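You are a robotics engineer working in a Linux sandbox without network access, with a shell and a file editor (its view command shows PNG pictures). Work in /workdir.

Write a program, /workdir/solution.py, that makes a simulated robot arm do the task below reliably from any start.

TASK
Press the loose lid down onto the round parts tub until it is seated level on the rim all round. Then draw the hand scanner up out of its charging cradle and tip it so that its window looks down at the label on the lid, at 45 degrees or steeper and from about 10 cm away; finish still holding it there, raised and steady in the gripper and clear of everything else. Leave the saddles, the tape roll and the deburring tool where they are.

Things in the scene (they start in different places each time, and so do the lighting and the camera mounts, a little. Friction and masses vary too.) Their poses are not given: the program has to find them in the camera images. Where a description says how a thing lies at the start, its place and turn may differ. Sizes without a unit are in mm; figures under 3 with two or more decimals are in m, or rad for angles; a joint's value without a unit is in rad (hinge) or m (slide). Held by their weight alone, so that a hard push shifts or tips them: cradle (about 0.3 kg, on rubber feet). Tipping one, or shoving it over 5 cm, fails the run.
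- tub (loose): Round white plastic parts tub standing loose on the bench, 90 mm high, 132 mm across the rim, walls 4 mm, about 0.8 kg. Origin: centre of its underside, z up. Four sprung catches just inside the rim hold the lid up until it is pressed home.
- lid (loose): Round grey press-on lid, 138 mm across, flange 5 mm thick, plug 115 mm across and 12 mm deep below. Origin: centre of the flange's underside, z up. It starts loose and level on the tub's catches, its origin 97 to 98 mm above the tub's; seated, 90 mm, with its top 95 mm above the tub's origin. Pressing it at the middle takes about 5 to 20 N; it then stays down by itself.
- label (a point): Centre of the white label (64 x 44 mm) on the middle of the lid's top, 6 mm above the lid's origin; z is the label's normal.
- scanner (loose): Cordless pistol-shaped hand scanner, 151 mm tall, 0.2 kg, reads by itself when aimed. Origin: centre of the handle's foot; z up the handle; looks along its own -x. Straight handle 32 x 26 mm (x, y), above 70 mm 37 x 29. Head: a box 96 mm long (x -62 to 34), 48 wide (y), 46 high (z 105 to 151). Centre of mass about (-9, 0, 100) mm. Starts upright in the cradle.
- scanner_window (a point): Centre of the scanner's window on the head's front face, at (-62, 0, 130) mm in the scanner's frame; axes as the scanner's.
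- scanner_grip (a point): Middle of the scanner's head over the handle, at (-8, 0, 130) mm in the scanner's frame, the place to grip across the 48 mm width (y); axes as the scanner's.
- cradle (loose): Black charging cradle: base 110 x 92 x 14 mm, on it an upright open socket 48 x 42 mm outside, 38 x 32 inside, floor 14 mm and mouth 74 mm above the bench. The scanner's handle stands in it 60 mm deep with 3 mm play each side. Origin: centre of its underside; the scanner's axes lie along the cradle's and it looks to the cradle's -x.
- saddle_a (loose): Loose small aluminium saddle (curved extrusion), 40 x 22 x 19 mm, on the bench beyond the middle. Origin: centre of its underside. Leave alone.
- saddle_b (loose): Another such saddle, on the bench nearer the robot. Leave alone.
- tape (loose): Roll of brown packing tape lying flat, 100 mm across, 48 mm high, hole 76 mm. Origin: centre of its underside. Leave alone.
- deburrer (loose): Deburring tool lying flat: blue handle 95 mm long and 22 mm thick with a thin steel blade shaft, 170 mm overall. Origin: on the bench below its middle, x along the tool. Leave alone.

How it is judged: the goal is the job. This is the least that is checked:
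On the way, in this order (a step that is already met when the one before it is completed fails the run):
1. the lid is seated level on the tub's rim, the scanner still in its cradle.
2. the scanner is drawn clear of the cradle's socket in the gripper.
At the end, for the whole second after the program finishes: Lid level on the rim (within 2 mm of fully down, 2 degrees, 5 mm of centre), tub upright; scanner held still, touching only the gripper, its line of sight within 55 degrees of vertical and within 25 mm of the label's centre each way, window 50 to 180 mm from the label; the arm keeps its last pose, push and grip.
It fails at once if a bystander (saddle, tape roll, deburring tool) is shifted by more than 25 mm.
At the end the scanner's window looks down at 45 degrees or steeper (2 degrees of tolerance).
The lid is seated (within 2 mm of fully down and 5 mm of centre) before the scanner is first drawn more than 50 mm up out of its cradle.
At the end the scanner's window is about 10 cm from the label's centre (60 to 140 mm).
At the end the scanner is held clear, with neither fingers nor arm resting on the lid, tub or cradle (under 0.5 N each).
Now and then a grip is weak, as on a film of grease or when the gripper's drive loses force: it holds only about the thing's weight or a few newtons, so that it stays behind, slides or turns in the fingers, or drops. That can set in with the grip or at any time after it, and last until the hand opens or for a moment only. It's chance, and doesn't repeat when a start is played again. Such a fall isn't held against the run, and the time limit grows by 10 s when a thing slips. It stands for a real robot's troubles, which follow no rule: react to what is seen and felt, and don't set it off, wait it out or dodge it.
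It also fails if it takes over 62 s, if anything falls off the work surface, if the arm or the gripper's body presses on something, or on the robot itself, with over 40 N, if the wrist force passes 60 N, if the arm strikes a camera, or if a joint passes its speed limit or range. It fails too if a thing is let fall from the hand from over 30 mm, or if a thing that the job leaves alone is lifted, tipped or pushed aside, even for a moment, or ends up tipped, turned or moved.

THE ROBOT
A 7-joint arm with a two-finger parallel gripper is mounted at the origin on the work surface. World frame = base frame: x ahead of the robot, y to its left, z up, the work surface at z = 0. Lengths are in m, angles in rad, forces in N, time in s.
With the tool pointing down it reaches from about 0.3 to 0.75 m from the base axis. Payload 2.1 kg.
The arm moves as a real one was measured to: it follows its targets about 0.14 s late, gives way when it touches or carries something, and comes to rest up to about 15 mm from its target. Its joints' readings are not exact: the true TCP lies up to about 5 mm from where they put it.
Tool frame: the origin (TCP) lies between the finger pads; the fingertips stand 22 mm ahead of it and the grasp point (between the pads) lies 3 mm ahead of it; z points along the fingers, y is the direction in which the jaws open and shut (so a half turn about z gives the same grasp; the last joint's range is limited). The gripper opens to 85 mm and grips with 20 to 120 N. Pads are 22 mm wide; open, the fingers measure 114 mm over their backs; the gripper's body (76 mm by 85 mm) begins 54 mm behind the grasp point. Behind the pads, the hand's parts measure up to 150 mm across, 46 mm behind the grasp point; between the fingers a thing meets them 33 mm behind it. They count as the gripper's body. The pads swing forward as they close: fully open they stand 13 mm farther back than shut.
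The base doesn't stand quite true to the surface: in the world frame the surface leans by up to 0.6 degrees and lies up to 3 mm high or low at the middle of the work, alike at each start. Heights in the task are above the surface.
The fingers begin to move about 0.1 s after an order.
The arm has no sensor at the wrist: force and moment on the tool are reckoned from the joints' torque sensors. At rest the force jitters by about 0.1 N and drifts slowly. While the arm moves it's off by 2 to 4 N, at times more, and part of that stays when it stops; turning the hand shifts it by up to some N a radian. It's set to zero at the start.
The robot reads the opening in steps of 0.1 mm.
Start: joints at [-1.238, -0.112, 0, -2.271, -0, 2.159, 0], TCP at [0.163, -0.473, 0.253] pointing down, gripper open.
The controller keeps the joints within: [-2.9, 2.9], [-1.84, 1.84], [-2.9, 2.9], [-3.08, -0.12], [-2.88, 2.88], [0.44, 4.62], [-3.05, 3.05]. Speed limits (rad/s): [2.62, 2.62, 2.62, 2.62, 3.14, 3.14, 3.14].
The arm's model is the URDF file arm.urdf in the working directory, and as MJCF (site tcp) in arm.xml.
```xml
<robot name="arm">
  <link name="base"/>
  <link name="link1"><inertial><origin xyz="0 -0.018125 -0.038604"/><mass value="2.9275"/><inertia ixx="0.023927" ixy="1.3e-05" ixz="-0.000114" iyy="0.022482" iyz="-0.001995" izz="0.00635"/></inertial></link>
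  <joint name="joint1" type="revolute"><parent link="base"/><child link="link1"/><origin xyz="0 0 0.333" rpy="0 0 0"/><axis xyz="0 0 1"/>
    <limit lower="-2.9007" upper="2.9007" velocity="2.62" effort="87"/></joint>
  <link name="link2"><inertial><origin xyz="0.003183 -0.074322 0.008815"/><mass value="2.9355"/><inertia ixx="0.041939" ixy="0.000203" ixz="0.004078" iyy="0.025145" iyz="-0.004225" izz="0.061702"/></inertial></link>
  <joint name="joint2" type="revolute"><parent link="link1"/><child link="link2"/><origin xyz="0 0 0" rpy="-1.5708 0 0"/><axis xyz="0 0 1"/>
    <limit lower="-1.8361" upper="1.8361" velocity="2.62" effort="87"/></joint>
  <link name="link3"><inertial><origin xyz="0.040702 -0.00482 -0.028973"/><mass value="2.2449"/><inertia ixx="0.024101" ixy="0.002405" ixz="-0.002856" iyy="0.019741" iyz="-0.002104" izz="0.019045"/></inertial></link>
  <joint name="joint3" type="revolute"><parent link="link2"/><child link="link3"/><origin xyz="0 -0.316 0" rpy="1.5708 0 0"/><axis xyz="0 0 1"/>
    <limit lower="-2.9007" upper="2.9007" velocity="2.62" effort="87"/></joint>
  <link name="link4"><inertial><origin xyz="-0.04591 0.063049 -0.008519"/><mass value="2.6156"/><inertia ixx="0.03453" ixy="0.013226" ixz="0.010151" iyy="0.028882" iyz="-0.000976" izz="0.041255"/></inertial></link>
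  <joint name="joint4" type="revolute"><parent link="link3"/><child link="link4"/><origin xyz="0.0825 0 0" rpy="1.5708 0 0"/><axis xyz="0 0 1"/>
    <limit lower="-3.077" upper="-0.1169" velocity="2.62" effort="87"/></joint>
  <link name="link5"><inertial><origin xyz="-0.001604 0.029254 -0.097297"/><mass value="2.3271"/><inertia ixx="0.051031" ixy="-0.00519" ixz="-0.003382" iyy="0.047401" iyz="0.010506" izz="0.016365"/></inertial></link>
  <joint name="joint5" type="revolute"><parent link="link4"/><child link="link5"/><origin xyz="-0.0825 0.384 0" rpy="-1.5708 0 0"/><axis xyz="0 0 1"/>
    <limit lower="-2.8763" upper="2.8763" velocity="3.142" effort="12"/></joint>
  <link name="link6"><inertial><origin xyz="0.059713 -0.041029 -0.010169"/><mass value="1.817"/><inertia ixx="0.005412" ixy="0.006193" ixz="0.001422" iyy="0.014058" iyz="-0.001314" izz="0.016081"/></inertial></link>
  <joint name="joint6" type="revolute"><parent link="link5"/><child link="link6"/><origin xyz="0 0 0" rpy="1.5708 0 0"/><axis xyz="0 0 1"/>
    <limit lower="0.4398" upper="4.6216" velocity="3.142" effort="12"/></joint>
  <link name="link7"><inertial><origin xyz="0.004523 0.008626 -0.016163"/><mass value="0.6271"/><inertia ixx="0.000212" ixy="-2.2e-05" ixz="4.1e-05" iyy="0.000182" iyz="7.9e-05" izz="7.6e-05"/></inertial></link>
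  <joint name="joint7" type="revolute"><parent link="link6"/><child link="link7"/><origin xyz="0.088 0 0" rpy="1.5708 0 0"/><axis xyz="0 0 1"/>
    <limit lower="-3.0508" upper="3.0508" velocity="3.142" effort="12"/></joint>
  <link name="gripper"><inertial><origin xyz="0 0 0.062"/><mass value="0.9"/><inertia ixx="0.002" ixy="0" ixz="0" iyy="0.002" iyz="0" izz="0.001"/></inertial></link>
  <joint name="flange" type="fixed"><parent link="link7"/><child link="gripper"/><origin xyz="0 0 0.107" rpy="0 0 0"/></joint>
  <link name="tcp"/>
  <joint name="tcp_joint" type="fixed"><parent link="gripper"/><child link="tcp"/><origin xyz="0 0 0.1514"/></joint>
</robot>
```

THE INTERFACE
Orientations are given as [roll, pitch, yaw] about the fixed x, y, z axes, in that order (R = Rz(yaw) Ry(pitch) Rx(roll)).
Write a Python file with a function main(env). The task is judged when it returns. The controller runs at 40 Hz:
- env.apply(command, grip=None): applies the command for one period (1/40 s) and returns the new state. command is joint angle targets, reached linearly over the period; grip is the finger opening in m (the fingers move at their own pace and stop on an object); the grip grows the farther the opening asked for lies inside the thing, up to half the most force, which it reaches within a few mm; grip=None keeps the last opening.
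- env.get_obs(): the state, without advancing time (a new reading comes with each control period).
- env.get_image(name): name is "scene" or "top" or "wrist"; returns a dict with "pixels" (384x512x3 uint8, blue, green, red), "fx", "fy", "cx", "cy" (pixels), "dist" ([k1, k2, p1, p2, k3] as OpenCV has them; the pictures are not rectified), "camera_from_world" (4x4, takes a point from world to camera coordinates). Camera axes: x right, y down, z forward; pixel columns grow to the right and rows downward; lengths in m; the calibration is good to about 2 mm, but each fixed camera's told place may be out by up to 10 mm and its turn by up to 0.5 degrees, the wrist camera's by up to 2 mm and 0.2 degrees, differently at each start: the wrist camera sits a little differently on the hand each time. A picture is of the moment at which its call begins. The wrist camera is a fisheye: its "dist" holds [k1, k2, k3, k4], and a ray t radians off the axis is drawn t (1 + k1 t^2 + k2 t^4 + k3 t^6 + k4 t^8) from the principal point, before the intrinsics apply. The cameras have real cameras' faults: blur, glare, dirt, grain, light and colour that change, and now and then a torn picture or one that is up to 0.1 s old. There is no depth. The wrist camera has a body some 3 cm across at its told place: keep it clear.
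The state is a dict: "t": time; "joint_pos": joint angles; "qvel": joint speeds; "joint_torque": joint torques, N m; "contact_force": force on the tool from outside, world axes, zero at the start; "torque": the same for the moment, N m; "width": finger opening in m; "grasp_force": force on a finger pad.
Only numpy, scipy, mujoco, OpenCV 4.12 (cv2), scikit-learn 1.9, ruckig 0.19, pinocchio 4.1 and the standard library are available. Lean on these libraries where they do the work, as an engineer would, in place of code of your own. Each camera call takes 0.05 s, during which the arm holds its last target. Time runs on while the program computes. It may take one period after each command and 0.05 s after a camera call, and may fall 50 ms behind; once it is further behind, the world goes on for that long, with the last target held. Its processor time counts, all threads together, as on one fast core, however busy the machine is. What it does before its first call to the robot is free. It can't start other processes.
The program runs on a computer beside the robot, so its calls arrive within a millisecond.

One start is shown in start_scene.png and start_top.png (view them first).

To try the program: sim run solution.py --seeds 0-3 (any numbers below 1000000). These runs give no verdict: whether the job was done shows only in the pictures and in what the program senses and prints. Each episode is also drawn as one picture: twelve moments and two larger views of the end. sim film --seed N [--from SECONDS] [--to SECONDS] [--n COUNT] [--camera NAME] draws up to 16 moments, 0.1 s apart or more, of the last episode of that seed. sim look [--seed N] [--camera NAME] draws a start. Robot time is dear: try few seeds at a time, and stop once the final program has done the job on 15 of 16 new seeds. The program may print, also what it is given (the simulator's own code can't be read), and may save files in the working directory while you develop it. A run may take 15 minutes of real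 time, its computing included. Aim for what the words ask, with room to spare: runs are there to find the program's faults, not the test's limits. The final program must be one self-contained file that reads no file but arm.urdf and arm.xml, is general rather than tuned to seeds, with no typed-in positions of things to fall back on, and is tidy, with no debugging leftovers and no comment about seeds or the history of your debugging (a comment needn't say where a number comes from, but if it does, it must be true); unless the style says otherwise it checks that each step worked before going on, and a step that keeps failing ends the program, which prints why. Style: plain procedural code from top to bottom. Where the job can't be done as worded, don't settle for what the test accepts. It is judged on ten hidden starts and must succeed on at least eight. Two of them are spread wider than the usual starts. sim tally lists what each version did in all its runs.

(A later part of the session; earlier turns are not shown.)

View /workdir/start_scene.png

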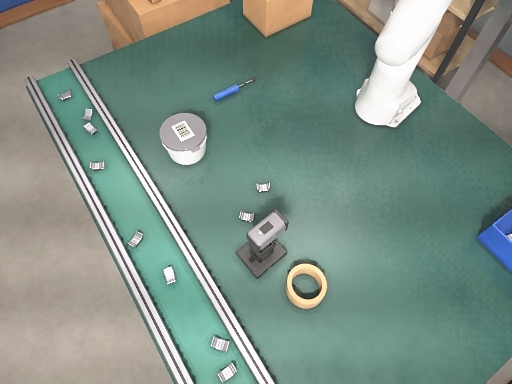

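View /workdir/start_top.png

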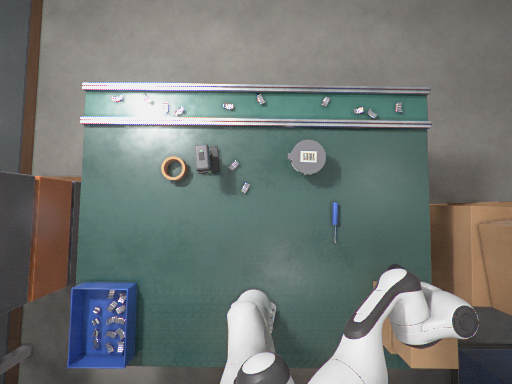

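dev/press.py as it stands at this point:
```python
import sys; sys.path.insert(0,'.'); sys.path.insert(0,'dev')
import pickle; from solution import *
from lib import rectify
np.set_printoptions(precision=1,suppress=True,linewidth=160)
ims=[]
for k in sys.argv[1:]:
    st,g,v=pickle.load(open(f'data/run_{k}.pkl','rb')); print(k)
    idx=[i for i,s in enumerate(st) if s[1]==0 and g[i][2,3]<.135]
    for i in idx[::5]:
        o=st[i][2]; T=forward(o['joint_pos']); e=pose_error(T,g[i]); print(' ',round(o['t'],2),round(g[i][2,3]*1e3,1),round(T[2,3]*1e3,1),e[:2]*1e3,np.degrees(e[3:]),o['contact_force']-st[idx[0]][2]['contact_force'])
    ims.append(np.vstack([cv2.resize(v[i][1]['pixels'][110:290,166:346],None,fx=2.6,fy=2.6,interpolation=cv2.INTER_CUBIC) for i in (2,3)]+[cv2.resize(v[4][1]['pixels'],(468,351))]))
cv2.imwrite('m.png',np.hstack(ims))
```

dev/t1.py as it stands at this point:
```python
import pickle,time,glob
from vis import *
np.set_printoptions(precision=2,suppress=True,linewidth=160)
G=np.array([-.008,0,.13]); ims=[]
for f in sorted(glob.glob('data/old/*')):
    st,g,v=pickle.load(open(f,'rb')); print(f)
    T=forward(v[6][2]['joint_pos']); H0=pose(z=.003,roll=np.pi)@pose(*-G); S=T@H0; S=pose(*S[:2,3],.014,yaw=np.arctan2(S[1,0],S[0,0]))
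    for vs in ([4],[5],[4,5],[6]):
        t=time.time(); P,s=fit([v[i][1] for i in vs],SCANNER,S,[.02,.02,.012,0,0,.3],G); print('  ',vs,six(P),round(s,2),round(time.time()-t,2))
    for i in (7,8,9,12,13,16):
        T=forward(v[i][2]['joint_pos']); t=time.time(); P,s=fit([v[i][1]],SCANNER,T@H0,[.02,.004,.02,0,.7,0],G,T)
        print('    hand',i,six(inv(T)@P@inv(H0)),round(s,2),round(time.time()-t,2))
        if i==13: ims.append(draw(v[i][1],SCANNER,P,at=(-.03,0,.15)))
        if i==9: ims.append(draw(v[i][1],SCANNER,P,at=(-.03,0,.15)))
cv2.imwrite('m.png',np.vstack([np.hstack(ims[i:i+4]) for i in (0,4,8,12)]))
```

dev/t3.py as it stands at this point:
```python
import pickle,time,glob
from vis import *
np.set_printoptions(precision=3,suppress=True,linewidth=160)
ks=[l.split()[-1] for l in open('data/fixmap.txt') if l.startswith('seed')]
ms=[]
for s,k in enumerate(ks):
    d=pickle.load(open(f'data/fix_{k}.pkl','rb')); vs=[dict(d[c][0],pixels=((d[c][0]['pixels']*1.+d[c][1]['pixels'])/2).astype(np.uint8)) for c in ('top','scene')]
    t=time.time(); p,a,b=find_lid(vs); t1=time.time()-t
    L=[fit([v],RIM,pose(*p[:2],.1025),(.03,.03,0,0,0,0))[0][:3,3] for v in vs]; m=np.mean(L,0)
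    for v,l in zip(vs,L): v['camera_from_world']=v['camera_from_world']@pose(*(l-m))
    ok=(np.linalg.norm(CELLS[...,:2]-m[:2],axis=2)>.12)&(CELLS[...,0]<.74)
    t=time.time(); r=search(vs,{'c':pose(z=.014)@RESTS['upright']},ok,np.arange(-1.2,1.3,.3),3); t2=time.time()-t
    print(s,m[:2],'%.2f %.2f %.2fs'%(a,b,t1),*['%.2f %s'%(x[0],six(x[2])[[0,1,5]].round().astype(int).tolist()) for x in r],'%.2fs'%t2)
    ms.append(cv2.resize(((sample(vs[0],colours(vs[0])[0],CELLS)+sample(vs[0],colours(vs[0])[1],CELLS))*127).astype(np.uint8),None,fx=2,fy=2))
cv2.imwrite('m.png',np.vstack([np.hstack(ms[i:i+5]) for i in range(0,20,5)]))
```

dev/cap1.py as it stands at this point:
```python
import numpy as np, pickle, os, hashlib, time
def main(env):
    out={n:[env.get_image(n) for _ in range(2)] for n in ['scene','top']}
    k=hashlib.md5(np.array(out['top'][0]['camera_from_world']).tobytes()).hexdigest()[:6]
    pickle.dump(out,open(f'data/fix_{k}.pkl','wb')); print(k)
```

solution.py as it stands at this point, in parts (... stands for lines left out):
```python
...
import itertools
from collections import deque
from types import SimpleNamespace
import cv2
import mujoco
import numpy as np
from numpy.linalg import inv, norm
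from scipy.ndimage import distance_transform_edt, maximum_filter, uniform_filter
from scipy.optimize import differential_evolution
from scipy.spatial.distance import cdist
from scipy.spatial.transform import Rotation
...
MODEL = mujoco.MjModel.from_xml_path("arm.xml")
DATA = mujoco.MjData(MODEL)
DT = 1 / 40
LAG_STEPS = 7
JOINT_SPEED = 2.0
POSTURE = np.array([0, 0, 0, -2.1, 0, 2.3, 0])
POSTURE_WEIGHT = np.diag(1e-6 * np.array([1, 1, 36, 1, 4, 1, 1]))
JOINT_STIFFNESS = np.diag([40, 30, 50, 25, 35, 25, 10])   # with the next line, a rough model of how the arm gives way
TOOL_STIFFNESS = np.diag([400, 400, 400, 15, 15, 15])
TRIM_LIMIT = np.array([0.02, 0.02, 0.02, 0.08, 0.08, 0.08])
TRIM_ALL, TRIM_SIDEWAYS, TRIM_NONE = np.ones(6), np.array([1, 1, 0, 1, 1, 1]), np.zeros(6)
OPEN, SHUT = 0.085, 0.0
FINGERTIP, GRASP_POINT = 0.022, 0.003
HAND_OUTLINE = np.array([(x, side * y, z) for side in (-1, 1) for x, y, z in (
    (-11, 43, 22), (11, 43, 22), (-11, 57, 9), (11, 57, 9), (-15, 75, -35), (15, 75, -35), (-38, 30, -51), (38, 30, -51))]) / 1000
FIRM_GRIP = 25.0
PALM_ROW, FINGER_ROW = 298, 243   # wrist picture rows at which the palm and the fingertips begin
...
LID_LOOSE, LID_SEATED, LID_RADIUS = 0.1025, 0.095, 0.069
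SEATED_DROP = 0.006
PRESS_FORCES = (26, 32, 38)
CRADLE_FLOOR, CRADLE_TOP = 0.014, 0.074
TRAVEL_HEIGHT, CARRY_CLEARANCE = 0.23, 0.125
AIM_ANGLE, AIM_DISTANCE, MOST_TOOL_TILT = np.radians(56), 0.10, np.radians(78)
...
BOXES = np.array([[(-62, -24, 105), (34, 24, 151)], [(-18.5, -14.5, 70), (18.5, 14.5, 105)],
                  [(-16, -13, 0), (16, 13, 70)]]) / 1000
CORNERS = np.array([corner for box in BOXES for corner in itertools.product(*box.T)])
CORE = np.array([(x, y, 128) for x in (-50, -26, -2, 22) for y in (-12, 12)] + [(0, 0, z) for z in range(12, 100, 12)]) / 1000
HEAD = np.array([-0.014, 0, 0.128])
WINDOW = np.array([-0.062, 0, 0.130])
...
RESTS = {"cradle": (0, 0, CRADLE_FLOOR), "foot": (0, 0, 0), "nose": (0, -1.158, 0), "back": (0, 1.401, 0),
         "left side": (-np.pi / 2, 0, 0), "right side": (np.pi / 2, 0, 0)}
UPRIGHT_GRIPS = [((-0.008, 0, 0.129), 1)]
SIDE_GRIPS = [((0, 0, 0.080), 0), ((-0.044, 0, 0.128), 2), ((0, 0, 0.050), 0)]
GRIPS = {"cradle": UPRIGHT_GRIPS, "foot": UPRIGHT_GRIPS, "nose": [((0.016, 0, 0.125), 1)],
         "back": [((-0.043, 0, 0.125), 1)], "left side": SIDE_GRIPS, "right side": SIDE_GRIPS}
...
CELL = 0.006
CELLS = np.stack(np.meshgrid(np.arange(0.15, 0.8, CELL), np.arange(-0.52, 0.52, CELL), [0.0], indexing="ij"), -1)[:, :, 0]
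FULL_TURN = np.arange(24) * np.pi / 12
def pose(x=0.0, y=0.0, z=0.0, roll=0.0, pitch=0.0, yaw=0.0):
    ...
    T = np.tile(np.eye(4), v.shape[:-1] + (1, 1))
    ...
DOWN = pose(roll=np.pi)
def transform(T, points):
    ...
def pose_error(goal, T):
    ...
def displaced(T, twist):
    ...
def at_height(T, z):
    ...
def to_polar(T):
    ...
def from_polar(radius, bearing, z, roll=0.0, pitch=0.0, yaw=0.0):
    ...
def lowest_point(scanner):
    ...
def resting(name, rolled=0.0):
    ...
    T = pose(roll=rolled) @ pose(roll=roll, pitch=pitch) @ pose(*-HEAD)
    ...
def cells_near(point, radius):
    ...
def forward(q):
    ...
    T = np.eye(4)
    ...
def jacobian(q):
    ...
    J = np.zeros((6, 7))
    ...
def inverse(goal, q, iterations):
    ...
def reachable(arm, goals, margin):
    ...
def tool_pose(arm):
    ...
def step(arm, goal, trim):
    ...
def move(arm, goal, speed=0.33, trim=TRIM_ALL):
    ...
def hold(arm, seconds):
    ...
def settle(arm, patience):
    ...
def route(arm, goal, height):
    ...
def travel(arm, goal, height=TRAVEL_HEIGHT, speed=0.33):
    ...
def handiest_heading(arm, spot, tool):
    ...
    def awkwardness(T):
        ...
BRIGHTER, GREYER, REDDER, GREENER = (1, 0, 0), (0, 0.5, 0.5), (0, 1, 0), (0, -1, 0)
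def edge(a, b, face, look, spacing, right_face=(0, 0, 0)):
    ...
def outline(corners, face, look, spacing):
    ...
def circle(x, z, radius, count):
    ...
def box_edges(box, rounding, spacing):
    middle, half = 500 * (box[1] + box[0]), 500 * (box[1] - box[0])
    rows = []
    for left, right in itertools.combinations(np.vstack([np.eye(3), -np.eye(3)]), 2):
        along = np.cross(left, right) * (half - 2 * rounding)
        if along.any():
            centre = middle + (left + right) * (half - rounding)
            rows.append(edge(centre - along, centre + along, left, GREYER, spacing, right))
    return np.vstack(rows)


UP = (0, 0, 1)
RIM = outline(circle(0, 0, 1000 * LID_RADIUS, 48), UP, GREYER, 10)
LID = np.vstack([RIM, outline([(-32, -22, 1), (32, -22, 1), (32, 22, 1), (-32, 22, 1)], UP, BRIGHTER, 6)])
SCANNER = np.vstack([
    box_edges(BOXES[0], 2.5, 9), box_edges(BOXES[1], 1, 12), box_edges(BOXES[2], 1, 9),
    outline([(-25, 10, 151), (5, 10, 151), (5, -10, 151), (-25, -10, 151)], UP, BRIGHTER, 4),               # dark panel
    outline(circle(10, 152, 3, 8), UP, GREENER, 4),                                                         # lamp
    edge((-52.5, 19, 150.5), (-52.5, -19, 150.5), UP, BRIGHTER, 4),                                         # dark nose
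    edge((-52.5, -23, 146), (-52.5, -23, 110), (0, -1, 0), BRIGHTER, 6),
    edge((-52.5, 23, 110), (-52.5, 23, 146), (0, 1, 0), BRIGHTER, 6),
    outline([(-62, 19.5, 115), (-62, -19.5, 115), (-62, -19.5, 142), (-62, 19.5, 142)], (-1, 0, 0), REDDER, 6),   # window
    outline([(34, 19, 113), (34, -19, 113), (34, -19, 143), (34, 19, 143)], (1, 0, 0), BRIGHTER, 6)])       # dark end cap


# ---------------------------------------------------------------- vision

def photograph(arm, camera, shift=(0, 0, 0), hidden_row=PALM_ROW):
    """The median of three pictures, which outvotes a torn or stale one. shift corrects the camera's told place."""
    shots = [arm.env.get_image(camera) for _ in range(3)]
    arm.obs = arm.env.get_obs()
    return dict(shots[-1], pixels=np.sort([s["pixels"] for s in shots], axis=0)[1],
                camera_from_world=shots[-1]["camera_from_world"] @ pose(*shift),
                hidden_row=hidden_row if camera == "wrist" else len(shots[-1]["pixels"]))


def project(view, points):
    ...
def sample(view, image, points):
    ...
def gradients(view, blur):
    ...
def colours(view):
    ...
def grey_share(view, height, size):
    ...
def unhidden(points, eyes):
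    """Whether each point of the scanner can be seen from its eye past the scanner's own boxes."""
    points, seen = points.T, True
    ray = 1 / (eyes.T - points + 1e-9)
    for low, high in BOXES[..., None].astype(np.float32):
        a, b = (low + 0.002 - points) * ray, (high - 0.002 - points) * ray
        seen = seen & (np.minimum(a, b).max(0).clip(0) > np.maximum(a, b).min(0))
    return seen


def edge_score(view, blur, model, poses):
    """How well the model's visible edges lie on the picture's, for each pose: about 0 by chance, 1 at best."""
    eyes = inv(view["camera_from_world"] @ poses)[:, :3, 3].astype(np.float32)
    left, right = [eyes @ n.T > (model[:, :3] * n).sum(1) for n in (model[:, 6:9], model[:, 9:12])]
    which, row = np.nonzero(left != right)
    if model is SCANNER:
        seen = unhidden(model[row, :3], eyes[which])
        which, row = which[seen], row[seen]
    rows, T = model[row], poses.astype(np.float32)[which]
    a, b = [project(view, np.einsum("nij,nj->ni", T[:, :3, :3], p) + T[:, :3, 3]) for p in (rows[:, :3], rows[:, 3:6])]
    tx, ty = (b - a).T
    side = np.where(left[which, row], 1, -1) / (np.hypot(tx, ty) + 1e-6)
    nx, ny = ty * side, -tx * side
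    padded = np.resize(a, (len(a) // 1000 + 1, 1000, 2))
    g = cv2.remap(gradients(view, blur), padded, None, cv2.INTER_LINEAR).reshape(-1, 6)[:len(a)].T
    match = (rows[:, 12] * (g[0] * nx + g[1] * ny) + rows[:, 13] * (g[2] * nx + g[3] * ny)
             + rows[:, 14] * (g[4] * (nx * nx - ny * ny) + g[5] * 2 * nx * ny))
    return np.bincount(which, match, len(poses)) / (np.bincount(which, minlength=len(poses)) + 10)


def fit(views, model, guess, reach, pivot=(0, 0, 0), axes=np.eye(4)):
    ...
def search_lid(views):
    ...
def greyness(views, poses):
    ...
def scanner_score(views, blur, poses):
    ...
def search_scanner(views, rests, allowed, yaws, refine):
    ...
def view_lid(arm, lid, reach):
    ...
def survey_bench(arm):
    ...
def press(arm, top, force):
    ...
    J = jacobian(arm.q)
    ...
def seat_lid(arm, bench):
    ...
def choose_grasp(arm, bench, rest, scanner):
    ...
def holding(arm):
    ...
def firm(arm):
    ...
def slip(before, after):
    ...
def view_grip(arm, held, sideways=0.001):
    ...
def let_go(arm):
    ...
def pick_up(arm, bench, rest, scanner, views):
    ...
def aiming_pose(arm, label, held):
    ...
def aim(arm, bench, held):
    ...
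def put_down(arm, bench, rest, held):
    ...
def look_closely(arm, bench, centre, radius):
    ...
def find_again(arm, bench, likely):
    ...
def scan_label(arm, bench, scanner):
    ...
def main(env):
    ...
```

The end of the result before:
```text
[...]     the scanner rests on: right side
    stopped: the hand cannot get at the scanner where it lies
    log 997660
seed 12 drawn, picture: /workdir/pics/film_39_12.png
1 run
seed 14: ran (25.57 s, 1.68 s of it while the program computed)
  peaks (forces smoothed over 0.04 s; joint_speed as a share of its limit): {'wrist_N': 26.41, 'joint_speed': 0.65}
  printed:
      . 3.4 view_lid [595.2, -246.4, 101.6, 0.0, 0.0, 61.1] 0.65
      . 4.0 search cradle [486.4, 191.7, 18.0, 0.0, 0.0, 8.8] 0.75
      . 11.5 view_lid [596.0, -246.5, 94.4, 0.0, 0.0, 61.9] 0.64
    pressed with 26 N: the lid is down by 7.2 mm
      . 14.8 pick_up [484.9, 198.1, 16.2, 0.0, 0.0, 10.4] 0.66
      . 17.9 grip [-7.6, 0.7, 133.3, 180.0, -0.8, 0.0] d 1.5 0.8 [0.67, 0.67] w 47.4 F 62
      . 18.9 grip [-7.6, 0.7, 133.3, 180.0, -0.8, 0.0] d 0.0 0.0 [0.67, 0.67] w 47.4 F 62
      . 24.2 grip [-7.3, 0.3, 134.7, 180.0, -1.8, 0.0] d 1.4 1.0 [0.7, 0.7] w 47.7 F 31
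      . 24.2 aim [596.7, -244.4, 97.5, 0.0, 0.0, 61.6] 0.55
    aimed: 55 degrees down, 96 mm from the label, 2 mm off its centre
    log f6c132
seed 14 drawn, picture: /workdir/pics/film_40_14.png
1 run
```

```bash
cd /workdir; cat > dev/show.py <<'E'
import sys,pickle; sys.path.insert(0,'.')
from solution import *
def draw(view,model,T,half=90,size=400):
    im=np.clip(np.sqrt(view['pixels']/255.)*270,0,255).astype(np.uint8); c=project(view,transform(T,(0,0,.1) if model is SCANNER else (0,0,0))).round().astype(int).clip(0,(511,383))
    if len(view['dist'])>4: half=50
    sc=size/2/half
    im=cv2.copyMakeBorder(im,*[200]*4,0)[c[1]+200-half:c[1]+200+half,c[0]+200-half:c[0]+200+half]
    im=cv2.resize(im,(size,size),interpolation=cv2.INTER_CUBIC)
    eye=inv(view['camera_from_world']@T)[:3,3]
    l,r=[((eye-model[:,:3])*n).sum(1)>0 for n in (model[:,6:9],model[:,9:12])]
    P=model[l!=r,:3]
    if model is SCANNER: P=P[unhidden(P,np.tile(eye,(len(P),1)))]
    for p in project(view,transform(T,P)): cv2.circle(im,tuple(((p-c+half+.5)*sc-.5).round().astype(int).tolist()),1,(0,0,255),-1)
    return im
if __name__=='__main__':
    ims=[]
    for k in sys.argv[2:]:
        st,g,v,fits=pickle.load(open(f'data/run_{k}.pkl','rb')); best={}
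        for c,ids,m,(T,s) in fits:
            for i in ids:
                if m=='SCANNER' and v[i][2]['t']>float(sys.argv[1]) and (i not in best or (best[i][0]==c and s>best[i][2])): best[i]=(c,T,s)
        for i,(c,T,s) in best.items():
            im=draw(v[i][1],SCANNER,T); cv2.putText(im,'%d %.1f %s %.2f'%(i,v[i][2]['t'],c,s),(4,16),0,.55,(0,255,255),2); ims.append(im)
    ims+=[0*ims[0]]*(-len(ims)%5)
    cv2.imwrite('m.png',np.vstack([np.hstack(ims[i:i+5]) for i in range(0,len(ims),5)]))
E
python dev/show.py 25 a62c62; cp data/run_a62c62.pkl data/run_997660.pkl data/drop/
```

View /workdir/m.png

View /workdir/pics/film_39_12.png

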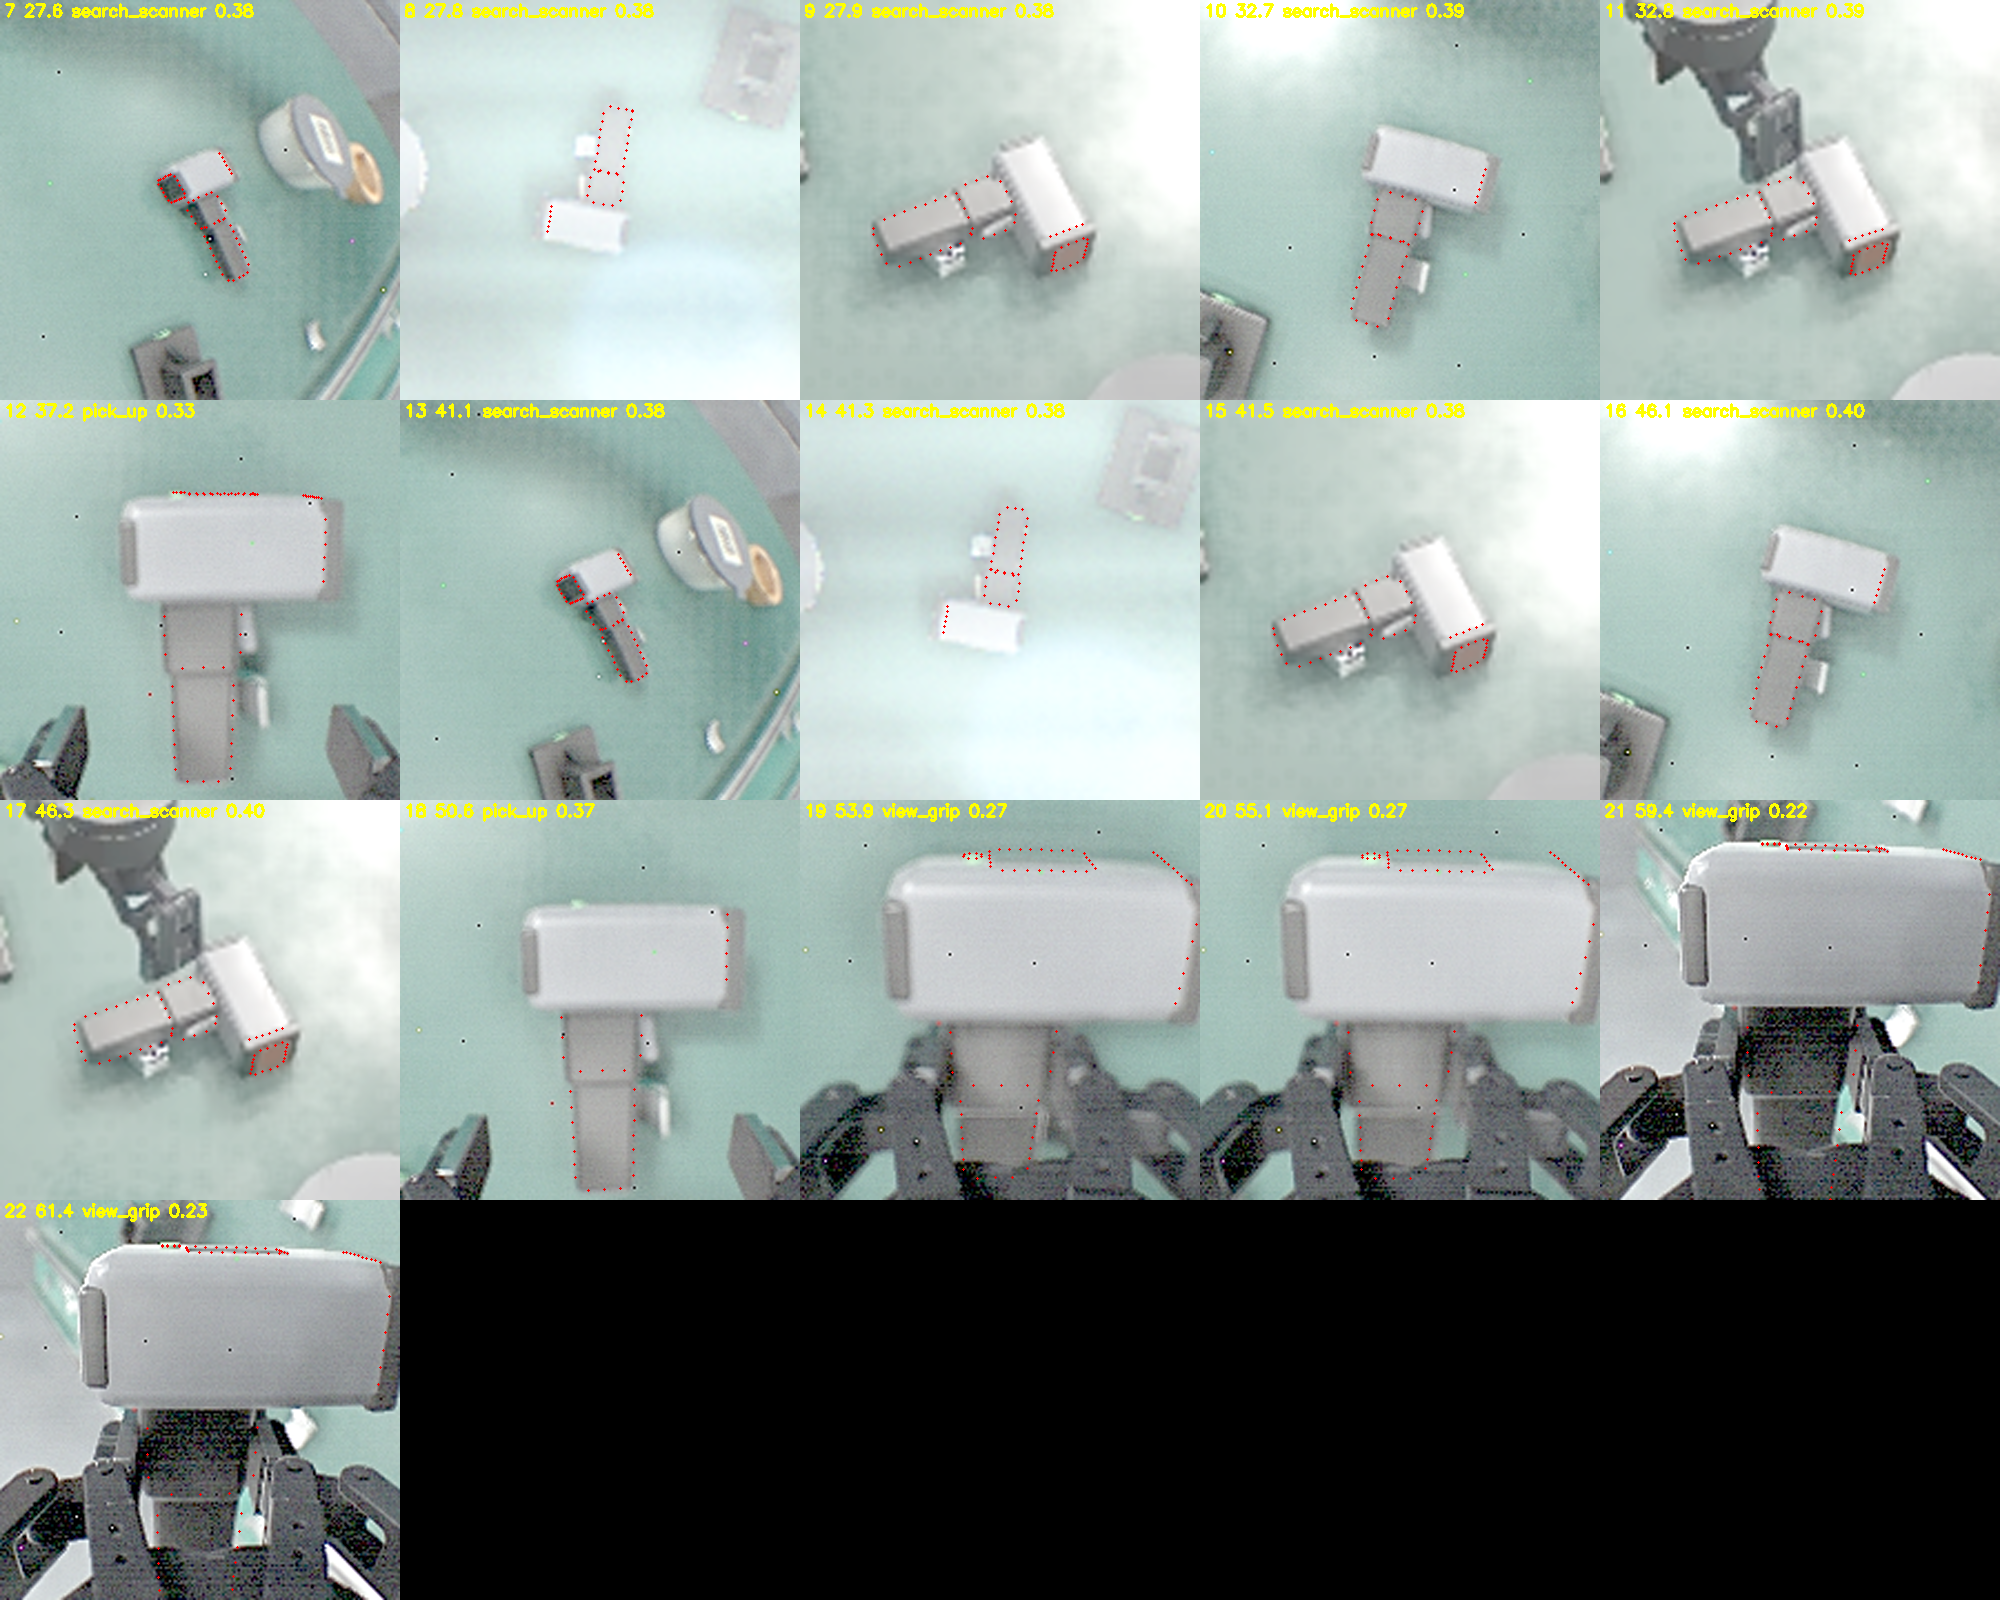

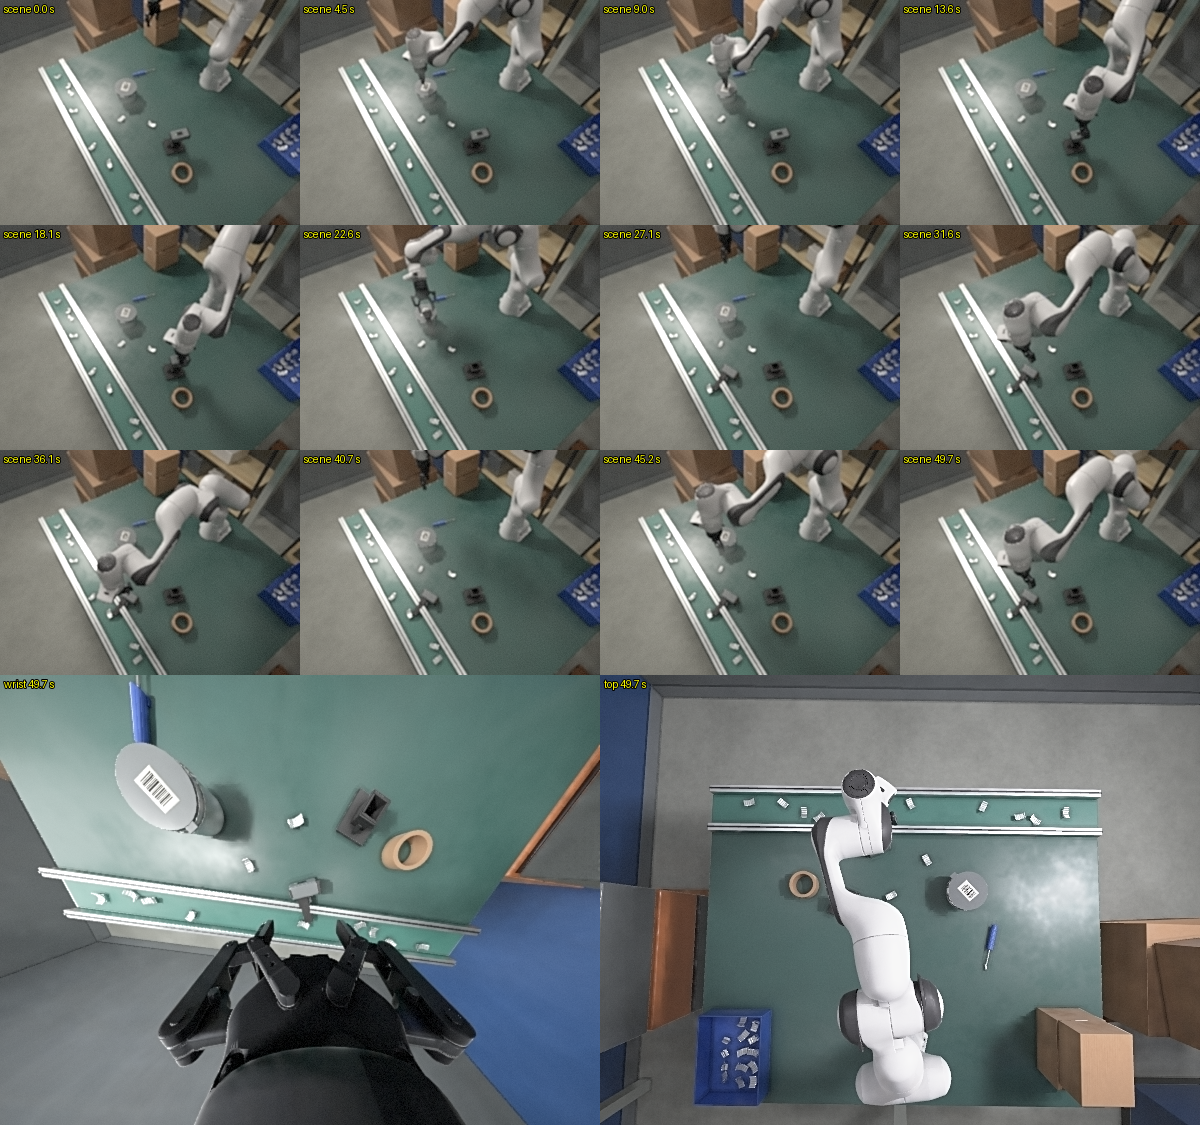

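```bash
cd /workdir; python - <<'E'
s=open('solution.py').read()
s=s.replace("box_edges(BOXES[0], 2.5, 9)","box_edges(BOXES[0], 1.8, 8)").replace("(low + 0.002 - points) * ray, (high - 0.002 - points)","(low + 0.0025 - points) * ray, (high - 0.0025 - points)")
s=s.replace("""    which, row = np.nonzero(left != right)
""","""    grazing = eyes @ model[:, 6:9].T - (model[:, :3] * model[:, 6:9]).sum(1) < 0.1 * cdist(eyes, model[:, :3])
    which, row = np.nonzero((left != right) & (model[:, 9:12].any(1) | ~grazing))
""")
s=s.replace("""    left, right = [eyes @ n.T > (model[:, :3] * n).sum(1) for n in (model[:, 6:9], model[:, 9:12])]
    grazing = eyes @ model[:, 6:9].T - (model[:, :3] * model[:, 6:9]).sum(1) < 0.1 * cdist(eyes, model[:, :3])
    which, row = np.nonzero((left != right) & (model[:, 9:12].any(1) | ~grazing))
""","""    left, right = [eyes @ n.T - (model[:, :3] * n).sum(1) for n in (model[:, 6:9], model[:, 9:12])]
    on_silhouette = left * right < 0
    facing_marking = (right == 0) & (left > 0.1 * norm(eyes - model[:, :3].mean(0), axis=1, keepdims=True))
    which, row = np.nonzero(on_silhouette | facing_marking)
""").replace("np.where(left[which, row], 1, -1)","np.sign(left[which, row])")
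open('solution.py','w').write(s)
E
cat > dev/t5.py <<'E'
import pickle,time,glob,sys
sys.path.insert(0,'.')
import solution as S_
from solution import *
from show import draw
def six(T): return np.r_[T[:3,3]*1e3,Rotation.from_matrix(T[:3,:3]).as_euler('xyz',True)].round(1).tolist()
G=np.array([-.008,0,.13]); ims=[]
def vg(v,held,*a):
    S_.photograph=lambda *a: v[1]; arm=SimpleNamespace(obs=v[2]); h,_=view_grip(arm,held,*a)
    return h,round(edge_score(v[1],1.0,SCANNER,(forward(v[2]['joint_pos'])@h)[None])[0],2)
for f in sorted(glob.glob('data/old/*')):
    st,g,v=pickle.load(open(f,'rb')); print(f)
    for x in v: x[1]['hidden_row']=298 if x[0]=='wrist' else 384
    T=forward(v[6][2]['joint_pos']); H0=pose(z=.003,roll=np.pi)@pose(*-G); S=T@H0; S=pose(*S[:2,3],.014,yaw=np.arctan2(S[1,0],S[0,0]))
    P,s=fit([v[5][1]],SCANNER,S@pose(.01,.01,yaw=.2),[.025,.025,.01,0,0,.5],HEAD); print('   ',six(P),round(s,2),six(S))
    L=[]
    for i in (2,3):
        T=forward(v[i][2]['joint_pos']); r=to_polar(T); l=pose(*from_polar(r[0]-.04,r[1],.1)[:3,3])
        l,_=fit([v[i][1]],RIM,l,(.03,.03,.012,0,0,0)); tu=l@pose(yaw=np.arange(0,np.pi,.1)); l,_=fit([v[i][1]],LID,tu[edge_score(v[i][1],2.0,LID,tu).argmax()],(.002,.002,.004,0,0,.1)); L.append(l[2,3]*1e3)
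    print('    lid',np.round(L,1),round(L[0]-L[1],1))
    h=H0; o=[]
    for i in (7,8,9,12,13,16):
        h,s=vg(v[i],h,*([.005] if i==7 else [])); o.append((np.array(six(inv(h)))[[0,2,4]].tolist(),float(s)))
    print('   ',o)
st,g,v,fits=pickle.load(open('data/drop/run_a62c62.pkl','rb'))
for ids in ([7,8,9],[10,11]):
    t=time.time(); r=search_scanner([v[i][1] for i in ids],RESTS,cells_near(np.array([.53,.05]),1 if len(ids)==3 else .1),FULL_TURN,4); print(r[0],six(r[1]),r[2],time.time()-t)
for i in (12,18):
    P,s=fit([v[10][1],v[i][1]],SCANNER,r[1],[.025,.025,.01,0,0,.5],HEAD); print(six(P),s); ims.append(draw(v[i][1],SCANNER,P))
h=inv(forward(v[19][2]['joint_pos']))@P
for i in (19,20,21,22):
    h,s=vg(v[i],h,*([.005] if i==19 else [])); print(six(inv(h)),s); ims.append(draw(v[i][1],SCANNER,forward(v[i][2]['joint_pos'])@h))
for k in ['976356','49436a','a319b9']:
    st,g,v=pickle.load(open(f'data/drop/run_{k}.pkl','rb'))
    for x in v: x[1]['hidden_row']=243 if x[0]=='wrist' else 384
    lid=search_lid([v[0][1],v[1][1]])[0]; lid=fit([v[2][1]],RIM,lid,(.03,.03,.01,0,0,0))[0]; sh=fit([v[1][1]],RIM,lid,(.035,.035,0,0,0,0))[0][:3,3]-lid[:3,3]
    v[-5][1]['camera_from_world']=v[-5][1]['camera_from_world']@pose(*sh)
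    r=search_scanner([v[-6][1],v[-5][1]],RESTS,~cells_near(lid[:3,3],.06),FULL_TURN,4); print(r[0],six(r[1]),r[2]); ims+=[draw(v[i][1],SCANNER,r[1]) for i in (-6,-5)]
cv2.imwrite('m.png',np.vstack([np.hstack(ims[i:i+4]) for i in (0,4,8)]))
ks=[l.split()[-1] for l in open('data/fixmap.txt') if l.startswith('seed')]
for s,k in enumerate(ks):
    d=pickle.load(open(f'data/fix_{k}.pkl','rb')); vs=[dict(d[c][0],hidden_row=384) for c in ('top','scene')]
    lid,a=search_lid(vs); L=[fit([v],RIM,lid,(.03,.03,0,0,0,0))[0][:3,3] for v in vs]; m=np.mean(L,0)
    for v,l in zip(vs,L): v['camera_from_world']=v['camera_from_world']@pose(*(l-m))
    r=search_scanner(vs,['cradle'],~cells_near(m,.12),np.arange(-1.2,1.3,.3),2); print(s,round(a,2),np.array(six(r[1]))[[0,1,5]],round(r[2],2))
E
python dev/t5.py
```

View /workdir/m.png

```text
data/old/run_49436a.pkl
    [510.6, -233.1, 12.5, 0.0, 0.0, -17.9] 0.68 [514.0, -234.1, 14.0, 0.0, 0.0, -15.5]
    lid [100.3  98.8] 1.5
    [([-5.2, 130.4, -1.2], 0.59), ([-5.2, 130.4, -1.2], 0.6), ([-5.2, 130.4, -1.2], 0.6), ([-5.2, 130.4, -1.2], 0.56), ([-3.5, 130.0, -5.8], 0.59), ([-3.5, 130.0, -5.8], 0.59)]
data/old/run_54634e.pkl
    [617.6, -184.3, 13.4, 0.0, 0.0, -24.6] 0.63 [616.4, -184.8, 14.0, 0.0, 0.0, -22.9]
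    lid [101.6  93.8] 7.8
    [([-8.5, 134.0, -1.3], 0.52), ([-8.5, 134.0, -1.3], 0.54), ([-8.5, 134.0, -1.3], 0.53), ([-7.9, 134.1, -1.4], 0.56), ([-8.1, 133.7, -2.1], 0.52), ([-8.1, 133.7, -2.1], 0.52)]
data/old/run_6b7b82.pkl
    [449.5, 249.5, 16.8, 0.0, 0.0, 15.7] 0.56 [453.3, 252.1, 14.0, 0.0, 0.0, 16.4]
    lid [101.7  95.1] 6.6
    [([-5.8, 133.5, -0.3], 0.59), ([-5.8, 133.5, -0.3], 0.59), ([-5.8, 133.5, -0.3], 0.62), ([-5.4, 133.1, -1.5], 0.59), ([-5.4, 133.1, -1.5], 0.55), ([-5.4, 133.1, -1.5], 0.55)]
data/old/run_8aeb47.pkl
    [607.9, 165.9, 14.9, 0.0, 0.0, 21.2] 0.61 [608.2, 166.0, 14.0, 0.0, 0.0, 20.8]
    lid [102.   94.6] 7.4
    [([-7.9, 133.6, -0.9], 0.52), ([-8.3, 163.6, -1.0], 0.57), ([-8.3, 163.6, -1.0], 0.03), ([-8.3, 163.6, -1.0], -0.01), ([-8.3, 163.6, -1.0], -0.06), ([-8.3, 163.6, -1.0], -0.05)]
data/old/run_8bbf95.pkl
    [635.2, -156.0, 18.5, 0.0, 0.0, -9.5] 0.58 [635.8, -156.1, 14.0, 0.0, 0.0, -8.7]
    lid [103.9  96.5] 7.4
    [([-7.8, 131.6, -1.0], 0.51), ([-7.8, 131.6, -1.0], 0.53), ([-7.8, 131.6, -1.0], 0.56), ([-6.8, 130.8, -1.3], 0.54), ([-7.3, 130.8, -1.3], 0.5), ([-7.3, 130.8, -1.3], 0.51)]
data/old/run_8f6c02.pkl
    [456.5, 143.5, 14.9, 0.0, 0.0, -6.1] 0.65 [458.1, 144.2, 14.0, 0.0, 0.0, -5.5]
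    lid [101.5  94.6] 6.9
    [([-6.7, 130.2, -0.5], 0.58), ([-6.7, 130.2, -0.5], 0.59), ([-6.7, 130.2, -0.5], 0.59), ([-6.7, 130.2, -0.5], 0.53), ([-6.7, 130.2, -0.5], 0.5), ([-6.7, 130.2, -0.5], 0.5)]
data/old/run_976356.pkl
    [538.2, 219.4, 15.2, 0.0, 0.0, -18.7] 0.64 [540.2, 219.4, 14.0, 0.0, 0.0, -18.9]
    lid [102.4  99.8] 2.6
    [([-6.3, 132.0, -1.3], 0.57), ([-6.3, 132.0, -1.3], 0.58), ([-5.9, 135.4, 0.6], 0.62), ([-5.9, 135.4, 0.6], 0.6), ([-5.9, 135.4, 0.6], 0.58), ([-5.9, 135.4, 0.6], 0.58)]
data/old/run_a319b9.pkl
    [561.5, -171.3, 15.2, 0.0, 0.0, -8.2] 0.66 [562.4, -171.5, 14.0, 0.0, 0.0, -6.1]
    lid [103.3 102.5] 0.8
    [([-7.4, 133.1, -1.7], 0.58), ([-7.4, 133.1, -1.7], 0.58), ([-7.4, 133.1, -1.7], 0.59), ([-7.4, 133.1, -1.7], 0.56), ([-7.4, 133.1, -1.7], 0.54), ([-7.4, 133.1, -1.7], 0.54)]
data/old/run_b31f42.pkl
    [439.4, 289.6, 13.8, 0.0, 0.0, -25.4] 0.62 [440.3, 290.4, 14.0, 0.0, 0.0, -24.3]
    lid [100.4  93.3] 7.1
    [([-7.3, 133.0, -0.6], 0.56), ([-7.3, 133.0, -0.6], 0.56), ([-7.3, 133.0, -0.6], 0.59), ([-6.5, 132.6, -1.2], 0.56), ([-7.6, 133.2, -0.1], 0.53), ([-7.6, 133.2, -0.1], 0.53)]
right side [533.7, 7.3, 21.2, 90.0, -0.0, -100.9] 0.7272529920876944 2.6506457328796387
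foot [462.9, 35.1, 1.7, 0.0, 0.0, -18.2] 0.40916217798631943 1.8740978240966797
[463.7, 31.8, 10.5, 0.0, 0.0, -8.3] 0.1652600982173405
[462.4, 30.0, -2.7, 0.0, 0.0, -10.0] 0.15797661203176303
[-12.6, -12.9, 41.9, -180.0, -0.2, -0.3] 0.01
[-12.6, -12.9, 41.9, -180.0, -0.2, -0.3] 0.01
[-12.6, -12.9, 41.9, -180.0, -0.2, -0.3] -0.0
[-12.6, -12.9, 41.9, -180.0, -0.2, -0.3] 0.01
nose [229.1, -35.0, 18.7, 0.0, -66.3, 119.5] 0.7406339142714116
back [784.8, -226.4, 11.8, 0.0, 80.3, -97.0] 0.5227510666922953
nose [443.3, 308.3, 18.6, 0.0, -66.3, -22.4] 0.461625415913279
0 0.51 [ 529.5 -209.5   13.8] 0.78
1 0.5 [458.6 154.3   1.6] 0.75
2 0.51 [ 614.8 -172.5  -20.8] 0.8
3 0.57 [541.3 219.9 -17.8] 0.76
4 0.51 [ 505.9 -230.8  -20.2] 0.64
5 0.53 [442.2 287.3 -23. ] 0.69
6 0.54 [ 638.8 -154.2   -7.8] 0.73
7 0.5 [444.9 252.3  15.6] 0.71
8 0.52 [ 565.8 -175.2   -3.4] 0.68
9 0.55 [608.8 172.7  23.7] 0.8
10 0.54 [ 488.3 -280.7   20.4] 0.78
11 0.46 [ 570.  -147.1  -17.1] 0.72
12 0.48 [494.1 232.4 -20.7] 0.71
13 0.52 [661.4 212.5 -22.6] 0.74
14 0.5 [485.6 209.   15.6] 0.76
15 0.53 [ 546.3 -238.9    8.1] 0.61
16 0.39 [470.2 213.4  20.5] 0.71
17 0.49 [ 596.1 -191.8    9.1] 0.78
18 0.54 [468.1 163.3   4.3] 0.77
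19 0.5 [6.059e+02 2.294e+02 5.000e-01] 0.75
```

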